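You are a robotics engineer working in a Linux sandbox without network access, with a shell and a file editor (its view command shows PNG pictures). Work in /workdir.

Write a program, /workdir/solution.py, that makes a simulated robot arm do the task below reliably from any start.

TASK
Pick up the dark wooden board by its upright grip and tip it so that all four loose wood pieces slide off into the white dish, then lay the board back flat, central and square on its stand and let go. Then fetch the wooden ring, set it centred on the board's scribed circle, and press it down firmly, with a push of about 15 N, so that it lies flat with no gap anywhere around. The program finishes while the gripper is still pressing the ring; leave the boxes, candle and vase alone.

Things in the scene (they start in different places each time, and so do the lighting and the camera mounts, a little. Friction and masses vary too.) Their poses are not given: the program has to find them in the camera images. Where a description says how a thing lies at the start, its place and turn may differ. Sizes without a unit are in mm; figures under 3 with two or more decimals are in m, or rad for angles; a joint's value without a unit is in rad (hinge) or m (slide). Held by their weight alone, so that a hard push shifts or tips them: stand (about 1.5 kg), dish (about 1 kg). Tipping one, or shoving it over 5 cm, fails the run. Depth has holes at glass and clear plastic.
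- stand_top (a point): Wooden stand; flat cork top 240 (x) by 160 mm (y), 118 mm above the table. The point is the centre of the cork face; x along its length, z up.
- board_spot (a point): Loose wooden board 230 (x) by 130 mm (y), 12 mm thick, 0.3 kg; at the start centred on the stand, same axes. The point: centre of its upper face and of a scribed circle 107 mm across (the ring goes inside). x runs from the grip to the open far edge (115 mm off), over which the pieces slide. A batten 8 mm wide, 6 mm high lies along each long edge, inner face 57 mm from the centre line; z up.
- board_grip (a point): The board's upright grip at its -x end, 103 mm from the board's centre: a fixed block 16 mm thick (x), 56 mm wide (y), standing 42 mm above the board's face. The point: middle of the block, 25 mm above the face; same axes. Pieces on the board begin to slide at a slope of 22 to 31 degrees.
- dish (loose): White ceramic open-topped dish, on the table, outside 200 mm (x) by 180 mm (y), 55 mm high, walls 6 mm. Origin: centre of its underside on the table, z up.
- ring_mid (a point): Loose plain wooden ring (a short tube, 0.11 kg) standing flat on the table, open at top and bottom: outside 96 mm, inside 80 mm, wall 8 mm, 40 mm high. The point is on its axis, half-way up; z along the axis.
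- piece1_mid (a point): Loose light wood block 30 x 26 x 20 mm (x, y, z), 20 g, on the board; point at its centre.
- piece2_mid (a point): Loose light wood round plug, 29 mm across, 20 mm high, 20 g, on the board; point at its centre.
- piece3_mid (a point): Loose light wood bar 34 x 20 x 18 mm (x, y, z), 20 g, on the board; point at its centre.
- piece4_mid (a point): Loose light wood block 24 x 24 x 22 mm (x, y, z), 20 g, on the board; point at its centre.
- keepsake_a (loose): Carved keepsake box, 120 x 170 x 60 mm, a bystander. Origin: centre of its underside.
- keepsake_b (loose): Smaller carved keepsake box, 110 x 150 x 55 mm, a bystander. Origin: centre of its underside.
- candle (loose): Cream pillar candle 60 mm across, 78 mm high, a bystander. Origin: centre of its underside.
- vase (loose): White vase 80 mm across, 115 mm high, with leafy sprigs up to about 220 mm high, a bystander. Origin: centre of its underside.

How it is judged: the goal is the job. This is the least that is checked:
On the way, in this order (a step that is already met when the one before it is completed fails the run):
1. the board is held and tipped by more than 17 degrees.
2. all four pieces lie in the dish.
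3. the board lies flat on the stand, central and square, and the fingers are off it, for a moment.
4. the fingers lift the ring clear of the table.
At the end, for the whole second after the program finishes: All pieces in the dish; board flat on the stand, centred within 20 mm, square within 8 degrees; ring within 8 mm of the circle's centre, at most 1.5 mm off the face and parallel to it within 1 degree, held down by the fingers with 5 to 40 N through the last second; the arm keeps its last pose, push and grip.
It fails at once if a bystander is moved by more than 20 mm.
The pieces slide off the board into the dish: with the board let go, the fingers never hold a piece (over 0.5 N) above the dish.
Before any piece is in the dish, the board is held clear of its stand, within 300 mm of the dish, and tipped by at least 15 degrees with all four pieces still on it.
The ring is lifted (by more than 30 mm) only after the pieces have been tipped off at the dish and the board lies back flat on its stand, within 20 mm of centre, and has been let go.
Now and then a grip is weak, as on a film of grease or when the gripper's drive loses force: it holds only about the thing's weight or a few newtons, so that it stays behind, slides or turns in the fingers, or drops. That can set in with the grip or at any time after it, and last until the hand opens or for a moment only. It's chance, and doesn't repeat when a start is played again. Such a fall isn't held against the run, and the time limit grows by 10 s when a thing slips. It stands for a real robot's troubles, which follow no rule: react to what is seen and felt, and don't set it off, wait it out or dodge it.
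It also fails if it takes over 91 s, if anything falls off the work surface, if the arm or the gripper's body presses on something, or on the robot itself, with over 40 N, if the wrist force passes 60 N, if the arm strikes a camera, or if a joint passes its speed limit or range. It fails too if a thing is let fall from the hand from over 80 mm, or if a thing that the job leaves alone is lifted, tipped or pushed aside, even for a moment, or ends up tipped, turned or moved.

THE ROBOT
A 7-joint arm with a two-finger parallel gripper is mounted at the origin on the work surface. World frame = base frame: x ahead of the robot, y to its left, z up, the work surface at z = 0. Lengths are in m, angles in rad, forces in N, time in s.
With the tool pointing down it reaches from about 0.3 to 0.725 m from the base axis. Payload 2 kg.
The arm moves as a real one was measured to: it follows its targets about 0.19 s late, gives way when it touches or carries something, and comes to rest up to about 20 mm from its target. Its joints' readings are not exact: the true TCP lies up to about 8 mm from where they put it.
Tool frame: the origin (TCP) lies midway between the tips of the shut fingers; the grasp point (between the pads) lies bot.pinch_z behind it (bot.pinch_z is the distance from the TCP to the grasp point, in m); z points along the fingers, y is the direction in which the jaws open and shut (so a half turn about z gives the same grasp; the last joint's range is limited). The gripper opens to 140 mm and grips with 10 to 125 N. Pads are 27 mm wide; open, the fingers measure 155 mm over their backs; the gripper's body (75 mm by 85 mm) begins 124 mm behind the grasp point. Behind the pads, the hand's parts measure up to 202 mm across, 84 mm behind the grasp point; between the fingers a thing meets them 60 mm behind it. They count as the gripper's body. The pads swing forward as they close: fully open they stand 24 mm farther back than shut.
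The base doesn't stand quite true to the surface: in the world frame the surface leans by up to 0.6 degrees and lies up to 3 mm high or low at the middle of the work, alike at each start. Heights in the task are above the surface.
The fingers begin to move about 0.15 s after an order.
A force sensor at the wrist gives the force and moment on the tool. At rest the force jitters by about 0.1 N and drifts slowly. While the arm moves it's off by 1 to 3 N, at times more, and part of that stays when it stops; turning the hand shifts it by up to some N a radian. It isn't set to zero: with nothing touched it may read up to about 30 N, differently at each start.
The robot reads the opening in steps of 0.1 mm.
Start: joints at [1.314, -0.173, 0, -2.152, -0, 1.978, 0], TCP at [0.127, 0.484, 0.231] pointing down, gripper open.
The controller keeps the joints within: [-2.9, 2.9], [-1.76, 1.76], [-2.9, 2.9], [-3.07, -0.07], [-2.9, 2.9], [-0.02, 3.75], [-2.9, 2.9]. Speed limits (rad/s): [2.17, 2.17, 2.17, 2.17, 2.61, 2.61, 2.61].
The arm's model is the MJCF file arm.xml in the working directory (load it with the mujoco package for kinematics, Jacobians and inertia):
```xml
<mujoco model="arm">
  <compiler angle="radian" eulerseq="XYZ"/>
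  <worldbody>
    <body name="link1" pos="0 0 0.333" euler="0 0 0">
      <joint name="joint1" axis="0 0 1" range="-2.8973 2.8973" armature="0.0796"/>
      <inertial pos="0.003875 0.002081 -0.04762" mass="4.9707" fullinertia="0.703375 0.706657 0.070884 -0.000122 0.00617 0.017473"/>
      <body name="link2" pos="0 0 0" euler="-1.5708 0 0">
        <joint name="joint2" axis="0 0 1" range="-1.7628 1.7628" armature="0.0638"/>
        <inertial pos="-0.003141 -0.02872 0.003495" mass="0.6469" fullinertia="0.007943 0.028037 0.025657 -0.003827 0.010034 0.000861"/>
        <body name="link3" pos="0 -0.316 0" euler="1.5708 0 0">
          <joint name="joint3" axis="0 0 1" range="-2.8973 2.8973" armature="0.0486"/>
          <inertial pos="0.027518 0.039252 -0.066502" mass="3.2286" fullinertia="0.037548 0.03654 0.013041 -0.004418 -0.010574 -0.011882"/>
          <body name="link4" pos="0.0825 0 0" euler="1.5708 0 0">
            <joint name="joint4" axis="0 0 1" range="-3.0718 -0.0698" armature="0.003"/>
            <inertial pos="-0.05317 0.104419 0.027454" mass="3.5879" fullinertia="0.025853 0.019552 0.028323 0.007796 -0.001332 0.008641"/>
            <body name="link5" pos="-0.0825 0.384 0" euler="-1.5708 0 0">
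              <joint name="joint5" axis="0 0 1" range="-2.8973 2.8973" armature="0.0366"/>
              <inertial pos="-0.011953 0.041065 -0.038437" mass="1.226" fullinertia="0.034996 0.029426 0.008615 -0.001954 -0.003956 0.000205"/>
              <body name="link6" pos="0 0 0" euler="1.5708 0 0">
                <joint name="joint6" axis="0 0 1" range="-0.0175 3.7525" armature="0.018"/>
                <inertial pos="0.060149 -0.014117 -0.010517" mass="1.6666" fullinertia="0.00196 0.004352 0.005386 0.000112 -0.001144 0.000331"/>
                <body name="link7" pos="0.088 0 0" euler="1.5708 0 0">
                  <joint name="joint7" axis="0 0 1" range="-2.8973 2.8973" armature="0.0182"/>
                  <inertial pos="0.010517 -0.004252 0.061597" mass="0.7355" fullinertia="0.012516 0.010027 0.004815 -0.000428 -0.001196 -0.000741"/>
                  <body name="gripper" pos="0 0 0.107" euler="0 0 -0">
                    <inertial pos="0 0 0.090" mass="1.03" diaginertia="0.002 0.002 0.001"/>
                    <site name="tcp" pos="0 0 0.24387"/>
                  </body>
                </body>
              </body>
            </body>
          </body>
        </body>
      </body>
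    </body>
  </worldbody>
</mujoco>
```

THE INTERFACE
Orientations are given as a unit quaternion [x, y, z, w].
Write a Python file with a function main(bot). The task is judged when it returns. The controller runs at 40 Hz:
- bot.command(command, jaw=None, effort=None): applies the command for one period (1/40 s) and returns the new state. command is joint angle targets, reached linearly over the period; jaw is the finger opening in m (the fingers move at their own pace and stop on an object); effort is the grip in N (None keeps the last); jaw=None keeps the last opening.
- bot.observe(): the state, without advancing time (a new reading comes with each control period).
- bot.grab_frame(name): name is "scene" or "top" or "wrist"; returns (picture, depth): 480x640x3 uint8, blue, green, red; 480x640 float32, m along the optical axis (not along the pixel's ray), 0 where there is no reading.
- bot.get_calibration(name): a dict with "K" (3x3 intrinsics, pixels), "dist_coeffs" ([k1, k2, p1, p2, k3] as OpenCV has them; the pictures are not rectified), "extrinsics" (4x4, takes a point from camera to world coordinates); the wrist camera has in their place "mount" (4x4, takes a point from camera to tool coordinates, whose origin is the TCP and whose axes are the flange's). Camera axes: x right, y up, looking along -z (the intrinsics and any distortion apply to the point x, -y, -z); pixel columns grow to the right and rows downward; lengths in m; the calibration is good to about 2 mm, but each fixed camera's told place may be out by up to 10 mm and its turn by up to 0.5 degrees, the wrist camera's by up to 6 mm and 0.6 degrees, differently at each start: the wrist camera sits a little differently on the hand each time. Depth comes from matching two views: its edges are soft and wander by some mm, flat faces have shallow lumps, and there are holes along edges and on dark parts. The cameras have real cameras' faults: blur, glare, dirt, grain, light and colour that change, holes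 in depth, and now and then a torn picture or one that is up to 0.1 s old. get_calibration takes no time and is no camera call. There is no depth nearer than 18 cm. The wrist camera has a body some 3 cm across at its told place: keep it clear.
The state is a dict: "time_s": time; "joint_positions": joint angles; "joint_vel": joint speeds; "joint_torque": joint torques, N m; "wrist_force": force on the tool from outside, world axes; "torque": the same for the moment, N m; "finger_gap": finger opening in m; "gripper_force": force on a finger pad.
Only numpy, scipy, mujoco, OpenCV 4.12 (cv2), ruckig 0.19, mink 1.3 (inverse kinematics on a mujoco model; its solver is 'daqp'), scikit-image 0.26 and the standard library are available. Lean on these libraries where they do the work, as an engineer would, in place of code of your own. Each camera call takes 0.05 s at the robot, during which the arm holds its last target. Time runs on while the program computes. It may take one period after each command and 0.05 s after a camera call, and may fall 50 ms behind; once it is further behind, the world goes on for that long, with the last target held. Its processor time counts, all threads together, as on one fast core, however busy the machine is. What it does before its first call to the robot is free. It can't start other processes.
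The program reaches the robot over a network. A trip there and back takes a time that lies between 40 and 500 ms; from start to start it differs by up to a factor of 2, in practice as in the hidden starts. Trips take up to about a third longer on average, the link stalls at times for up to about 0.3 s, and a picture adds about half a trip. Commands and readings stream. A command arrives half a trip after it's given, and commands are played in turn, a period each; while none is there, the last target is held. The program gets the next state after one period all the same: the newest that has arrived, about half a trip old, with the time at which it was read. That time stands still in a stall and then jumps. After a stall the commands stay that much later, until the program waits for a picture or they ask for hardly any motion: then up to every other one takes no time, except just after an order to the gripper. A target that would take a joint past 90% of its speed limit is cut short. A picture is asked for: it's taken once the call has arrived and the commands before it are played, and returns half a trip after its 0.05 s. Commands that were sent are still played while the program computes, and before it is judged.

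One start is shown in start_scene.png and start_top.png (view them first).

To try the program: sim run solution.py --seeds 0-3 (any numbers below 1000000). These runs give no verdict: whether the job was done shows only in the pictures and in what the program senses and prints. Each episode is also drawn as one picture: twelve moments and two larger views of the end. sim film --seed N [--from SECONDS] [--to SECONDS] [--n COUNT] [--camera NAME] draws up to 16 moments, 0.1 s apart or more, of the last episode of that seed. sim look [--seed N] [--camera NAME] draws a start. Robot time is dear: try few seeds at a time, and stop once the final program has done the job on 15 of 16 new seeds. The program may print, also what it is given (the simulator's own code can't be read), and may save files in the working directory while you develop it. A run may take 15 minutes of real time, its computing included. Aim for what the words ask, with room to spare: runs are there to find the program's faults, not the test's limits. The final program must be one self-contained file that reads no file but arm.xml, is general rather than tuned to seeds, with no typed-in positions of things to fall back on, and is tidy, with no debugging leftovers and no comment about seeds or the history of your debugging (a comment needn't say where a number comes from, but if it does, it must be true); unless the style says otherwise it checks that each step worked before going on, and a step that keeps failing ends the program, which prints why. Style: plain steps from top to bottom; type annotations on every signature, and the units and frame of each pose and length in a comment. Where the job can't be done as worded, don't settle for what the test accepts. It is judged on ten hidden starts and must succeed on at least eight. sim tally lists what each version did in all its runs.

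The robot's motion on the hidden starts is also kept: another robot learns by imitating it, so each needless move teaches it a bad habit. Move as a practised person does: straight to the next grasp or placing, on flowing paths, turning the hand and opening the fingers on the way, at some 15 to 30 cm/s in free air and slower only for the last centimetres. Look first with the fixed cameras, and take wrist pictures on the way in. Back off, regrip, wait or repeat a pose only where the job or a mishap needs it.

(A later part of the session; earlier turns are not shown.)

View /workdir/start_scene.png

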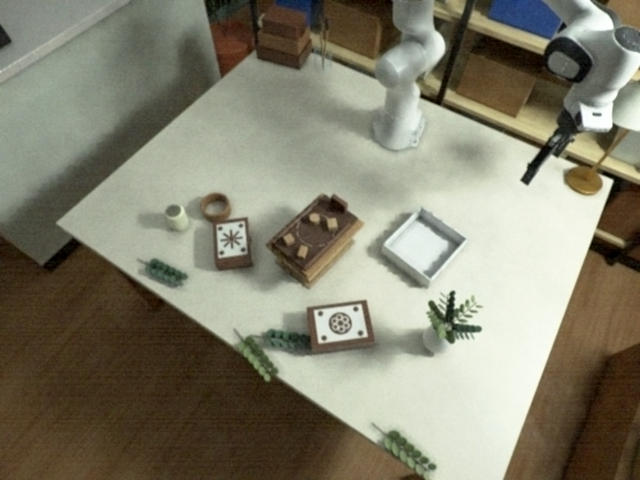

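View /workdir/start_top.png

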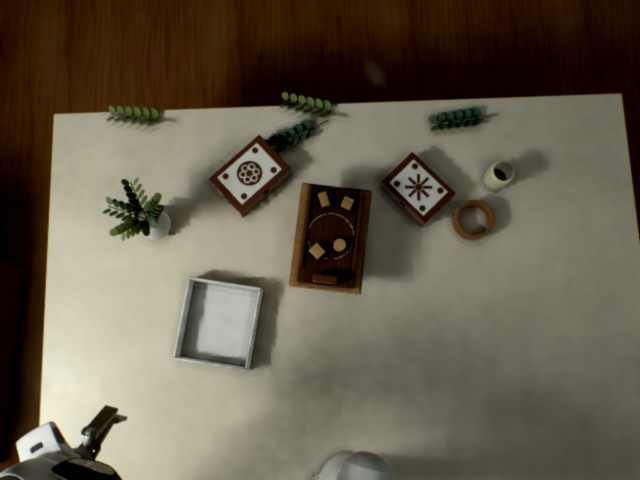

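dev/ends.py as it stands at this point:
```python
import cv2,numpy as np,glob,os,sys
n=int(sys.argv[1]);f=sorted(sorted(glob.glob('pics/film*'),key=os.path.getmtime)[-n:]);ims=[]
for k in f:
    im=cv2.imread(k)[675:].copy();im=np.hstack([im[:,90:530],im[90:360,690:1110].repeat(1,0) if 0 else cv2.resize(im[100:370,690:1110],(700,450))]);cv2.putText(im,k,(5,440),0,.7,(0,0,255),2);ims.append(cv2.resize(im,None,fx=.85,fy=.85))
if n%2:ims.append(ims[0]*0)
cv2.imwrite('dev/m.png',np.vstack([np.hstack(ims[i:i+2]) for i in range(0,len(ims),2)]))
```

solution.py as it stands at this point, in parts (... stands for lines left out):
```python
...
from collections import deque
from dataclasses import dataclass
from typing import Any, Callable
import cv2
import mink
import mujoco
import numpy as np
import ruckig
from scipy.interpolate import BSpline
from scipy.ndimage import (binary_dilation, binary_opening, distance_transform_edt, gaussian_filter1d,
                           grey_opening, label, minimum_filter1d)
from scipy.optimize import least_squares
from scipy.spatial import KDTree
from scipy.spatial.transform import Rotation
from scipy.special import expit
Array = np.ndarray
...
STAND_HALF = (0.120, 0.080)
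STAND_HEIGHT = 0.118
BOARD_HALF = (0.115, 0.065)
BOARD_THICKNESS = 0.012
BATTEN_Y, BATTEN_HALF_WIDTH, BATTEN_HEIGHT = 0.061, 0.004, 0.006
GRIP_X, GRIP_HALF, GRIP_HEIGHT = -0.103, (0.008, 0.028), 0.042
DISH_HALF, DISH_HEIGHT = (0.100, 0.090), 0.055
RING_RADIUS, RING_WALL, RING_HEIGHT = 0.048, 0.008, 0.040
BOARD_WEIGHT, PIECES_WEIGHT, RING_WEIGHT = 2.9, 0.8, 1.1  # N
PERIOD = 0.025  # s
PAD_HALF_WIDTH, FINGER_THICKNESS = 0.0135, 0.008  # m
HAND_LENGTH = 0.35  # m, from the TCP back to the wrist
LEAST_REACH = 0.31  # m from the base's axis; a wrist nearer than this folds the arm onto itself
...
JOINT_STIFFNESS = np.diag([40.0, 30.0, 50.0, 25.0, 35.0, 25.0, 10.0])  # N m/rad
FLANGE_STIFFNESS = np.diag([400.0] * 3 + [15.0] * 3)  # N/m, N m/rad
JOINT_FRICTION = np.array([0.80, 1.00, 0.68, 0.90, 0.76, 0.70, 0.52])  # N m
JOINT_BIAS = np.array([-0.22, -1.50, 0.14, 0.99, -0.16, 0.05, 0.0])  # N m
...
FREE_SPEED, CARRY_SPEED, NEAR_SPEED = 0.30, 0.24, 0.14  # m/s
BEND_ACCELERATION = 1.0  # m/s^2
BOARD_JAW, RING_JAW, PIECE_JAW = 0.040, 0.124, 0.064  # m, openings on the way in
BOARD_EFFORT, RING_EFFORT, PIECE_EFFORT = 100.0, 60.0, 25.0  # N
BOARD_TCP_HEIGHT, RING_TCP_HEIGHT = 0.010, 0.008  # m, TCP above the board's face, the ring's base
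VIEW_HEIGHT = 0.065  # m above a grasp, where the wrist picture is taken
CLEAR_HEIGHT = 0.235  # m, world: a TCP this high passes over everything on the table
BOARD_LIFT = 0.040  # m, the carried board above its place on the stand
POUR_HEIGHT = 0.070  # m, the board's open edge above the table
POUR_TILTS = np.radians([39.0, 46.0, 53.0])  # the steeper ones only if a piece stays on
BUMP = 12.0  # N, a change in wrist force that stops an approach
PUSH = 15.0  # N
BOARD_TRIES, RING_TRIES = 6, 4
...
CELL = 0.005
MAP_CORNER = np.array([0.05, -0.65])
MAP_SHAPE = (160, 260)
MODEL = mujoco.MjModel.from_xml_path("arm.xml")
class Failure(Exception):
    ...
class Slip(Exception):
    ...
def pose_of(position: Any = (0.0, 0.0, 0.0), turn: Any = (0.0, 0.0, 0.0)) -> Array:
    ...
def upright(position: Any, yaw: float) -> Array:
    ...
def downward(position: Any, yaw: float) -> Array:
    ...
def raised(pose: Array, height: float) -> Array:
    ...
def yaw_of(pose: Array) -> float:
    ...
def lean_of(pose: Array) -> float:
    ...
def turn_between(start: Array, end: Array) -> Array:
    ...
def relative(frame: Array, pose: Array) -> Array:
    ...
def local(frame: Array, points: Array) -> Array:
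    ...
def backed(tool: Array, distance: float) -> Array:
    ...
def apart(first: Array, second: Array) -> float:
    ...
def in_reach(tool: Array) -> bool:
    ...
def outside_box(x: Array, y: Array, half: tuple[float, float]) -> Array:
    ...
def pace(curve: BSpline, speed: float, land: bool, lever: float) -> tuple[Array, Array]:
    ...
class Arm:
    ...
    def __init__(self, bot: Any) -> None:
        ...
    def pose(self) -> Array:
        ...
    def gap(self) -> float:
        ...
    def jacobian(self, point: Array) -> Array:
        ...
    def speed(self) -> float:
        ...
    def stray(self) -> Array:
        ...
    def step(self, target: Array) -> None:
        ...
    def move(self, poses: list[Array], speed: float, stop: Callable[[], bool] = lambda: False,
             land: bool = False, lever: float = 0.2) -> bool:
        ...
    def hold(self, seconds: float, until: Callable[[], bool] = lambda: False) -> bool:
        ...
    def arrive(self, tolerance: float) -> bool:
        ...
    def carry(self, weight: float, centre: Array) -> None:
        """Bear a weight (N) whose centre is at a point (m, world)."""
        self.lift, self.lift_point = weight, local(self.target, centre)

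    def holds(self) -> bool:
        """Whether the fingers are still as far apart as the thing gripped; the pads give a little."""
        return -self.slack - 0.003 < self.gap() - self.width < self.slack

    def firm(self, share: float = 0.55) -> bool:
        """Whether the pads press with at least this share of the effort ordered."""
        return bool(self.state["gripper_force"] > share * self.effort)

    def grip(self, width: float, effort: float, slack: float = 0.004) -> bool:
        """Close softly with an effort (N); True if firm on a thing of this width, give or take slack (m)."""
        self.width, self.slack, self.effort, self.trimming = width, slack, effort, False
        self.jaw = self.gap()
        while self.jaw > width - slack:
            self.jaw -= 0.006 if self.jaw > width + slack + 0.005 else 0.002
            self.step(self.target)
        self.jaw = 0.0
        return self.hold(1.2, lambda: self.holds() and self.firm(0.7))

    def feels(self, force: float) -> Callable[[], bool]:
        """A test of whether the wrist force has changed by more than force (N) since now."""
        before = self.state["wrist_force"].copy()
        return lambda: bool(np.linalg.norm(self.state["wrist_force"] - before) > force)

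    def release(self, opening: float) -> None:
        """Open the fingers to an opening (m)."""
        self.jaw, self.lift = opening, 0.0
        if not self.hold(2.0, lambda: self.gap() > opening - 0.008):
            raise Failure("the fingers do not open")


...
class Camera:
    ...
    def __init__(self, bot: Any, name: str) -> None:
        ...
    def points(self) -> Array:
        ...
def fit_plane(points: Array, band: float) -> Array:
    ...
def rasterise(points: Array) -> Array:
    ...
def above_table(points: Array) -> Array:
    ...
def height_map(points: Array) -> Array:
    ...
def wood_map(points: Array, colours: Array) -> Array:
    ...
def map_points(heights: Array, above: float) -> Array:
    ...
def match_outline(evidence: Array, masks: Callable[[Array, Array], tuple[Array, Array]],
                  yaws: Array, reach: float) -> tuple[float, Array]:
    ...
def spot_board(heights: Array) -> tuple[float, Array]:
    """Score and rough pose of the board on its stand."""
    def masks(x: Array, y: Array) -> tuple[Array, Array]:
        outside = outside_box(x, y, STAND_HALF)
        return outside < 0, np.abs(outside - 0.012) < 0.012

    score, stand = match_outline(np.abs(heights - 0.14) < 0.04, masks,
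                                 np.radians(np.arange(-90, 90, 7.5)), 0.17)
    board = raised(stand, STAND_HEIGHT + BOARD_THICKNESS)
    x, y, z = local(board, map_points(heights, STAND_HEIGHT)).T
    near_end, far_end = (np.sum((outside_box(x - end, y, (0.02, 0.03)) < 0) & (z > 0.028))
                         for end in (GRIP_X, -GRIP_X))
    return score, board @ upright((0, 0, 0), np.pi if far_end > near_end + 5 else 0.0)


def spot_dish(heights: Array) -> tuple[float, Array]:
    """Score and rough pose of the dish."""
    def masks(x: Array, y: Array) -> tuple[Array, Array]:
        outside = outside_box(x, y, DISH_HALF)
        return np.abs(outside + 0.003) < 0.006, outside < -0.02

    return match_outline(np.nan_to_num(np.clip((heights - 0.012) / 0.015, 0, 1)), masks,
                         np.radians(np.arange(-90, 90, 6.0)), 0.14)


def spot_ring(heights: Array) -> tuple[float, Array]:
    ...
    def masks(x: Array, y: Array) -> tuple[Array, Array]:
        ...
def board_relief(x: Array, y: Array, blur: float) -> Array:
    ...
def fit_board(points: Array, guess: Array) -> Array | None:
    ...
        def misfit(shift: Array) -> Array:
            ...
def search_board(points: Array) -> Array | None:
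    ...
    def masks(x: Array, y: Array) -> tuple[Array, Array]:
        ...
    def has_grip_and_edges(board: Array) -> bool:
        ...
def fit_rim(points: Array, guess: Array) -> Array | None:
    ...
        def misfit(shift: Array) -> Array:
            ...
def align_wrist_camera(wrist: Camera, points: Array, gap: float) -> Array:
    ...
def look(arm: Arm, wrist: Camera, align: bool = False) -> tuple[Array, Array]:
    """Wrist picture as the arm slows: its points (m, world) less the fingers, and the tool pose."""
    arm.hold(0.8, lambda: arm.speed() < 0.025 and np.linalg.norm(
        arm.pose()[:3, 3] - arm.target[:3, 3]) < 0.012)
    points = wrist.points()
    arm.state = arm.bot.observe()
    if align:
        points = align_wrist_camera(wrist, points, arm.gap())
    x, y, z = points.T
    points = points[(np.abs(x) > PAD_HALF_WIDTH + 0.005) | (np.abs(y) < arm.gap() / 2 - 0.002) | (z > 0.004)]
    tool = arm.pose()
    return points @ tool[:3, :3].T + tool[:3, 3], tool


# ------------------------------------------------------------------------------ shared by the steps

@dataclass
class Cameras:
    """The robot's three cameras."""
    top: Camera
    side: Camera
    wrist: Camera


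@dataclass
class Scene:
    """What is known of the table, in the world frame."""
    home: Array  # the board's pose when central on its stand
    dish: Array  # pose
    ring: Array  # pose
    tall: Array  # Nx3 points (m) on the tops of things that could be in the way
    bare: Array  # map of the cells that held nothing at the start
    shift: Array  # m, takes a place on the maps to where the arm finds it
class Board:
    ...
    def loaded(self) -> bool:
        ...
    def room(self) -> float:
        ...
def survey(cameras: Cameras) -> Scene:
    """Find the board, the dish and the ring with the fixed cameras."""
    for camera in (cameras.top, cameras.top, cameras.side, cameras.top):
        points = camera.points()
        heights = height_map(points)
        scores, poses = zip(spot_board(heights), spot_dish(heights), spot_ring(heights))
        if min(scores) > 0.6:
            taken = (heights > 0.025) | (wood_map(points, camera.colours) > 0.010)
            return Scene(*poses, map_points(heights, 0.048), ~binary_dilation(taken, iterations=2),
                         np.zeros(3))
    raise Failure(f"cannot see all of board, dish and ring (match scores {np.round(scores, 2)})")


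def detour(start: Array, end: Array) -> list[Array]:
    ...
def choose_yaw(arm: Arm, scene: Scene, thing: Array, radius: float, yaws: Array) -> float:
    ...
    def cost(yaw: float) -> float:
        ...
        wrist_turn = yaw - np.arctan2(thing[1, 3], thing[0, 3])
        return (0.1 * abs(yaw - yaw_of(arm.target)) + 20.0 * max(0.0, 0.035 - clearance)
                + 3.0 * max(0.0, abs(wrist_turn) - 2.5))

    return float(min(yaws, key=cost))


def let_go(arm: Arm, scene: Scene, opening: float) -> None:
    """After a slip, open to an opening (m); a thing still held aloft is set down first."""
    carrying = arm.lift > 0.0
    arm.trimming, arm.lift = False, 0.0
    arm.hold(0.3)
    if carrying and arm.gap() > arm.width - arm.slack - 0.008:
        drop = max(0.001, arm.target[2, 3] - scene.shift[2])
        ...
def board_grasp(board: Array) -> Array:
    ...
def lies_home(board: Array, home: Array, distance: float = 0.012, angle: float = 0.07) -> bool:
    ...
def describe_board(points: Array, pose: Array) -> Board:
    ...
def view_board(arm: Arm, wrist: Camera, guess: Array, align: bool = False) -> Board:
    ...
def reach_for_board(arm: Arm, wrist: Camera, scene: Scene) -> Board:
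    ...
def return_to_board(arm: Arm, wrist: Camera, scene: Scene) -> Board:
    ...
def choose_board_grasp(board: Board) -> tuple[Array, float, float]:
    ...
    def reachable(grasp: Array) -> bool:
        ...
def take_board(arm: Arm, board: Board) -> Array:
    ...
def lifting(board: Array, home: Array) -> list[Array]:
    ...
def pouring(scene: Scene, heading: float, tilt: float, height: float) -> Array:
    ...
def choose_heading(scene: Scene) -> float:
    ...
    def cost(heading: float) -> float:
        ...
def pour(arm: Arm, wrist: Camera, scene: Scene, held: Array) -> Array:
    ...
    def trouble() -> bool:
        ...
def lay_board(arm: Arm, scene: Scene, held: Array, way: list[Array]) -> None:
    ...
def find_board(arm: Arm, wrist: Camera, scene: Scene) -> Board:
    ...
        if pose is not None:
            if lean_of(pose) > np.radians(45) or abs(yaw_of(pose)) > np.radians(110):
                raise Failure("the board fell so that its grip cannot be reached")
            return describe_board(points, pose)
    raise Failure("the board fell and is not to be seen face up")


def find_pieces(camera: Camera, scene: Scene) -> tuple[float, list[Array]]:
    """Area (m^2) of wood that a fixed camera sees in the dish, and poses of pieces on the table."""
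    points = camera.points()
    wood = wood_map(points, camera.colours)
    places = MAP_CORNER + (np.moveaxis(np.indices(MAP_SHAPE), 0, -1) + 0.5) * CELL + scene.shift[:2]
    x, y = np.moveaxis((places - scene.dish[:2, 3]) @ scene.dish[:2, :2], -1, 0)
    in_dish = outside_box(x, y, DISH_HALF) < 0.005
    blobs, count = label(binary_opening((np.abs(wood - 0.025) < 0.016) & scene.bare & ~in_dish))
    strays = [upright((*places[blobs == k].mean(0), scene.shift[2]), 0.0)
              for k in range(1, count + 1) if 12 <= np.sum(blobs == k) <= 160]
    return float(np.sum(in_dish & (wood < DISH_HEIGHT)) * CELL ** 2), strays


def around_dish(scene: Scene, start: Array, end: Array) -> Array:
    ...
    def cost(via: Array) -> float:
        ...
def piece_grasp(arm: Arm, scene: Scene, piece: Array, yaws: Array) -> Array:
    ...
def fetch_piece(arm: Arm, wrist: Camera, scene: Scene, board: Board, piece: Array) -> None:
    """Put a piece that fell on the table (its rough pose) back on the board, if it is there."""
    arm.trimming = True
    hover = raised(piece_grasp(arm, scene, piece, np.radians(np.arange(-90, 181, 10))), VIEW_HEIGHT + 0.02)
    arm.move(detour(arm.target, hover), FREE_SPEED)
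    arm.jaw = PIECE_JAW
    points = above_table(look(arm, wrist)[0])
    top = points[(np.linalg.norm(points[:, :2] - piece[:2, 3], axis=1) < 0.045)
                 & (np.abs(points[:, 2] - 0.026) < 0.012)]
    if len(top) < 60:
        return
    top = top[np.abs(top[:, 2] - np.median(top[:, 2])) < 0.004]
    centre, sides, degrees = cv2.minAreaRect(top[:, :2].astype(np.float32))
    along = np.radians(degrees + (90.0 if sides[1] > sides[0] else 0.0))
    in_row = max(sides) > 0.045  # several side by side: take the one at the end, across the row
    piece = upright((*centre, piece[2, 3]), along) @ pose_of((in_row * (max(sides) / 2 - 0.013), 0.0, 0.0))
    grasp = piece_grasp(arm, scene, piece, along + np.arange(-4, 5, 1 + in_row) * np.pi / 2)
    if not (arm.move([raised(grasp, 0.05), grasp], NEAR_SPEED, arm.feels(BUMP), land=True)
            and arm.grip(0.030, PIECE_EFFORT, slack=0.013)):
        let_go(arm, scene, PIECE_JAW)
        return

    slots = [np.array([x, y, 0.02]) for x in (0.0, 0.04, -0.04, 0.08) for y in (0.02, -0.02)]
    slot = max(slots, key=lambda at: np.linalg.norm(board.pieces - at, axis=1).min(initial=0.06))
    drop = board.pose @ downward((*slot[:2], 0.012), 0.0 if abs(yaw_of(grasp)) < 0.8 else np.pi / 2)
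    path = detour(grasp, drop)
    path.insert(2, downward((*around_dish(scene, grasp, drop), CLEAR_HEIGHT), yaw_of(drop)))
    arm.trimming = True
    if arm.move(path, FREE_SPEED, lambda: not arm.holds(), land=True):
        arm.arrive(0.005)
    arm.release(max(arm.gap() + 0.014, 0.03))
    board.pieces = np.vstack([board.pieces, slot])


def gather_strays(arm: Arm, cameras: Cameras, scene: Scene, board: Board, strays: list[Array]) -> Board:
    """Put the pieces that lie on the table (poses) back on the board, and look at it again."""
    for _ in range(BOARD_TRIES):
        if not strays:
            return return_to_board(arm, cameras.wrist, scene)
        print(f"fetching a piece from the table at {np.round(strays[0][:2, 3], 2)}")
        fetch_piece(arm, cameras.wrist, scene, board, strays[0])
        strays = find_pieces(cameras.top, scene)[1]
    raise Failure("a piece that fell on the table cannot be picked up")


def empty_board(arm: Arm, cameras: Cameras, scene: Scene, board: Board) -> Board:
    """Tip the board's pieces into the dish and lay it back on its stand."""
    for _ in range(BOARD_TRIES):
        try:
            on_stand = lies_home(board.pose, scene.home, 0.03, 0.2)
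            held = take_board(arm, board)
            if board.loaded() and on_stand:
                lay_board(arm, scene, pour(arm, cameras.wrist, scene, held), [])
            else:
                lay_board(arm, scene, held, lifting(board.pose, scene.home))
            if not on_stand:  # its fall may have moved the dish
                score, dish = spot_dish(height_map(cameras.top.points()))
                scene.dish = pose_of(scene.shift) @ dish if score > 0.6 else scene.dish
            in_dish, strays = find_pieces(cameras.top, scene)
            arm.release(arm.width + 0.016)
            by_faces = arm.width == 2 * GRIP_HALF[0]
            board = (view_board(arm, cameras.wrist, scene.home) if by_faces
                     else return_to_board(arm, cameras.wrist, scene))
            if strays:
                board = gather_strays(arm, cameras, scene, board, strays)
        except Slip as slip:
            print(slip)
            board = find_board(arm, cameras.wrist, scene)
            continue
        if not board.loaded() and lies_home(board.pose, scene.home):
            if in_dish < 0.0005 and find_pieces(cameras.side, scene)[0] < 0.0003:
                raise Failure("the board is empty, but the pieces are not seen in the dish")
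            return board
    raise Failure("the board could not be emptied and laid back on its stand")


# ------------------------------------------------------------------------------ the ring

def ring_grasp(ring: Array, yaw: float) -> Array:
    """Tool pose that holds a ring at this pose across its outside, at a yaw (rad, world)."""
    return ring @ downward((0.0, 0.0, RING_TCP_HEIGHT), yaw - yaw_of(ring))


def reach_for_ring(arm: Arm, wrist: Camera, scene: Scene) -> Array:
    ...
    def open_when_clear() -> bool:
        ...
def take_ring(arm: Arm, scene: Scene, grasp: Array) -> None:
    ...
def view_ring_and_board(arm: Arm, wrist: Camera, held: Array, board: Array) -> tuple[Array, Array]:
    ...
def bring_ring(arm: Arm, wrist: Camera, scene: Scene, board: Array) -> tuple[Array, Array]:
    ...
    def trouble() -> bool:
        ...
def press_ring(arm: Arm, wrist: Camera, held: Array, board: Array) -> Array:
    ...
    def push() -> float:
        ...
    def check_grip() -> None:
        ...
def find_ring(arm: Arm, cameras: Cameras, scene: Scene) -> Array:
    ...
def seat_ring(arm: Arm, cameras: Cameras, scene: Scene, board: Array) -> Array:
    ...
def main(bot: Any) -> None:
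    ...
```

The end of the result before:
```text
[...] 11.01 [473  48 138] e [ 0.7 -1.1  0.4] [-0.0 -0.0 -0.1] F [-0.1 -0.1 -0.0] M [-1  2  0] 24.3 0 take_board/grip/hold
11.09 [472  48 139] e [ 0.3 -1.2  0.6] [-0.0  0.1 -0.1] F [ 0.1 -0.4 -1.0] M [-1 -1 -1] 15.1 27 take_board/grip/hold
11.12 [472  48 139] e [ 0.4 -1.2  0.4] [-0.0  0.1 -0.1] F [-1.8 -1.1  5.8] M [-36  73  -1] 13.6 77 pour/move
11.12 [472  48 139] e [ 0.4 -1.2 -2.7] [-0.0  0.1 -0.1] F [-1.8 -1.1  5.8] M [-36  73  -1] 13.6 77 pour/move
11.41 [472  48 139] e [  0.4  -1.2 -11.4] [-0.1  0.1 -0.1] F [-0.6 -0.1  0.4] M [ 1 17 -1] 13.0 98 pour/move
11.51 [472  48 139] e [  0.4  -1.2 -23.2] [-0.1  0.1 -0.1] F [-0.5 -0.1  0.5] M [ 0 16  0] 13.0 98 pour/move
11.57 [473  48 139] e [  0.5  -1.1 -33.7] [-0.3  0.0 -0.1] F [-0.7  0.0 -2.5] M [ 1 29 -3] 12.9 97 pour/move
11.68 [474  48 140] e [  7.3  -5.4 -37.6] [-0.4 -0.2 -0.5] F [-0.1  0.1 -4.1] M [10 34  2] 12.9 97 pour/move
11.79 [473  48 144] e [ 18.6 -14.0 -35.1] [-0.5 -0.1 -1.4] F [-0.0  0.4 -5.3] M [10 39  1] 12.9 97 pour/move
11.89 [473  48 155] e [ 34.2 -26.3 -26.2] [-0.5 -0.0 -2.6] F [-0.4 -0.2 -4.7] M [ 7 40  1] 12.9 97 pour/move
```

```bash
cd /workdir; python - <<'E'
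s=open('solution.py').read()
def R(a,b):
    global s
    assert s.count(a)==1,(a,s.count(a));s=s.replace(a,b)
def between(a,b,new):
    global s
    i=s.index(a);j=s.index(b,i);s=s[:i]+new+s[j:]
R("share: float = 0.55","share: float = 0.75");R("self.firm(0.7)","self.firm(0.85)")
R("of the board on its stand.\"\"\"\n    def masks","of the board on its stand, the grip at the end nearer the robot.\"\"\"\n    def masks")
between("    board = raised(stand, STAND_HEIGHT","\n\ndef spot_dish","    return score, raised(stand, STAND_HEIGHT + BOARD_THICKNESS)\n")
R("""    for camera in (cameras.top, cameras.top, cameras.side, cameras.top):
""","""    for camera, enough in ((cameras.top, 0.6), (cameras.top, 0.55), (cameras.side, 0.55), (cameras.top, 0.45)):
""")
R("min(scores) > 0.6","min(scores) > enough")
R("""            return Scene(*poses, map_points(heights, 0.048), ~binary_dilation(taken, iterations=2),
                         np.zeros(3))""","""            bare = ~binary_dilation(taken, iterations=2)
            return Scene(*poses, map_points(heights, 0.048), camera, bare, np.zeros(3))""")
R("    bare: Array  # map of the cells that held nothing at the start\n    shift: Array  # m, takes a place on the maps to where the arm finds it","    camera: Camera  # the fixed camera that the maps come from\n    bare: Array  # map of the cells in which anything of wood must be a fallen piece\n    shift: Array  # m, takes a place on the maps to where the arm finds it")
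R("""    places = MAP_CORNER + (np.moveaxis(np.indices(MAP_SHAPE), 0, -1) + 0.5) * CELL + scene.shift[:2]
""","""    places = map_places(scene)
""")
R("def find_pieces(",'''def map_places(scene: Scene) -> Array:
    """World x and y (m) of every map cell."""
    return MAP_CORNER + (np.moveaxis(np.indices(MAP_SHAPE), 0, -1) + 0.5) * CELL + scene.shift[:2]


def find_pieces(''')
R("""    blobs, count = label(binary_opening((np.abs(wood - 0.025) < 0.016) & scene.bare & ~in_dish))""",
"""    by_ring = np.linalg.norm(places - scene.ring[:2, 3], axis=-1) < RING_RADIUS + 0.01
    blobs, count = label(binary_opening((np.abs(wood - 0.027) < 0.015) & scene.bare & ~in_dish & ~by_ring))""")
R("""    if len(top) < 60:
        return
""","""    if len(top) < 60:  # nothing there after all
        scene.bare &= np.linalg.norm(map_places(scene) - piece[:2, 3], axis=-1) > 0.045
        return
""")
R("def gather_strays(arm: Arm, cameras: Cameras,","def gather_strays(arm: Arm, wrist: Camera,")
R("return return_to_board(arm, cameras.wrist, scene)\n        print","return return_to_board(arm, wrist, scene)\n        print")
R("fetch_piece(arm, cameras.wrist,","fetch_piece(arm, wrist,")
R("strays = find_pieces(cameras.top, scene)[1]","strays = find_pieces(scene.camera, scene)[1]")
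between("def empty_board(","# ------------------------------------------------------------------------------ the ring",'''def release_board(arm: Arm, wrist: Camera, scene: Scene) -> Board:
    """Let go of the board on its stand and see how it lies."""
    arm.release(arm.width + 0.016)
    if arm.width == 2 * GRIP_HALF[0]:
        return view_board(arm, wrist, scene.home)
    return return_to_board(arm, wrist, scene)  # from the grip's ends the camera sees too little of it


def empty_board(arm: Arm, cameras: Cameras, scene: Scene, board: Board) -> Board:
    """Tip the board's pieces into the dish and lay it back on its stand.

    A board that fell is first laid on the stand again, and pieces that fell are put back on it.
    """
    for _ in range(BOARD_TRIES):
        try:
            on_stand = lies_home(board.pose, scene.home, 0.03, 0.2)
            held = take_board(arm, board)
            if board.loaded() and on_stand:
                held = pour(arm, cameras.wrist, scene, held)
                lay_board(arm, scene, held, [])
            else:
                lay_board(arm, scene, held, lifting(board.pose, scene.home))
            if not on_stand:  # its fall may have moved the dish
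                score, dish = spot_dish(height_map(scene.camera.points()))
                scene.dish = pose_of(scene.shift) @ dish if score > 0.6 else scene.dish
            wood_in_dish, strays = find_pieces(scene.camera, scene)
            board = release_board(arm, cameras.wrist, scene)
            if strays:
                board = gather_strays(arm, cameras.wrist, scene, board, strays)
        except Slip as slip:
            print(slip)
            board = find_board(arm, cameras.wrist, scene)
            continue
        if not board.loaded() and lies_home(board.pose, scene.home):
            if wood_in_dish < 0.0005 and find_pieces(cameras.side, scene)[0] < 0.0003:
                raise Failure("the board is empty, but the pieces are not seen in the dish")
            return board
    raise Failure("the board could not be emptied and laid back on its stand")


''')
R('''    """Find the board, the dish and the ring with the fixed cameras."""''','''    """Find the board, the dish and the ring with the first fixed camera that shows them well enough."""''')
R('''opening: float) -> None:
    """After a slip''','''opening: float) -> None:
    """After a slip''')
open('solution.py','w').write(s)
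import ast
for n in ast.walk(ast.parse(s)):
    if isinstance(n,ast.FunctionDef):
        assert n.returns and all(a.annotation or a.arg=='self' for a in n.args.args),n.name
import re
for w in set(re.findall(r'\b[A-Z_]{4,}\b|(?<=def )\w+',s)):
    if len(re.findall(r'\b'+w+r'\b',s))<2:print('unused',w)
E
sim run solution.py --seeds 100-107; python dev/ends.py 8
```

View /workdir/dev/m.png

```text
unused main
unused BORDER_CONSTANT
unused RANSAC
seed 100: ran (39.83 s, 0.23 s of it while the program computed)
  peaks (forces smoothed over 0.04 s; joint_speed as a share of its limit): {'wrist_N': 21.47, 'joint_speed': 0.69}
  printed:
    the grip on the ring does not bear the push
    the grip on the ring is weak or lost
    ring 1.1 mm off centre, -0.4 mm off the face, leaning 0.2 degrees, pushed with 15.8 N
    done
seed 101: ran (25.93 s, 0.23 s of it while the program computed)
  peaks (forces smoothed over 0.04 s; joint_speed as a share of its limit): {'wrist_N': 15.01, 'joint_speed': 0.64}
  printed:
    ring 0.6 mm off centre, -0.3 mm off the face, leaning 0.2 degrees, pushed with 14.8 N
    done
seed 102: ran (32.69 s, 0.23 s of it while the program computed)
  peaks (forces smoothed over 0.04 s; joint_speed as a share of its limit): {'wrist_N': 23.27, 'joint_speed': 0.68}
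  printed:
    the grip on the ring is weak or lost
    ring 1.1 mm off centre, -0.2 mm off the face, leaning 0.2 degrees, pushed with 15.0 N
    done
seed 103: ran (30.58 s, 0.23 s of it while the program computed)
  peaks (forces smoothed over 0.04 s; joint_speed as a share of its limit): {'wrist_N': 15.41, 'joint_speed': 0.41}
  printed:
    the grip on the board is weak
    ring 2.4 mm off centre, -0.4 mm off the face, leaning 0.3 degrees, pushed with 14.8 N
    done
seed 104: ran (24.96 s, 0.21 s of it while the program computed)
  peaks (forces smoothed over 0.04 s; joint_speed as a share of its limit): {'wrist_N': 15.21, 'joint_speed': 0.49}
  printed:
    ring 1.7 mm off centre, -0.3 mm off the face, leaning 0.2 degrees, pushed with 15.2 N
    done
seed 105: ran (25.91 s, 0.22 s of it while the program computed)
  peaks (forces smoothed over 0.04 s; joint_speed as a share of its limit): {'wrist_N': 16.34, 'joint_speed': 0.55}
  printed:
    ring 4.8 mm off centre, -0.3 mm off the face, leaning 0.3 degrees, pushed with 16.5 N
    done
seed 106: ran (24.68 s, 0.22 s of it while the program computed)
  peaks (forces smoothed over 0.04 s; joint_speed as a share of its limit): {'wrist_N': 15.45, 'joint_speed': 0.56}
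  printed:
    ring 1.2 mm off centre, -0.2 mm off the face, leaning 0.3 degrees, pushed with 15.0 N
    done
seed 107: ran (30.71 s, 0.21 s of it while the program computed)
  peaks (forces smoothed over 0.04 s; joint_speed as a share of its limit): {'wrist_N': 15.13, 'joint_speed': 0.47}
  printed:
    the grip on the board is weak
    ring 1.6 mm off centre, -0.5 mm off the face, leaning 0.1 degrees, pushed with 14.9 N
    done
seed 100 drawn, picture: /workdir/pics/film_49_100.png
seed 101 drawn, picture: /workdir/pics/film_49_101.png
seed 102 drawn, picture: /workdir/pics/film_49_102.png
seed 103 drawn, picture: /workdir/pics/film_49_103.png
seed 104 drawn, picture: /workdir/pics/film_49_104.png
seed 105 drawn, picture: /workdir/pics/film_49_105.png
seed 106 drawn, picture: /workdir/pics/film_49_106.png
seed 107 drawn, picture: /workdir/pics/film_49_107.png
8 run
```

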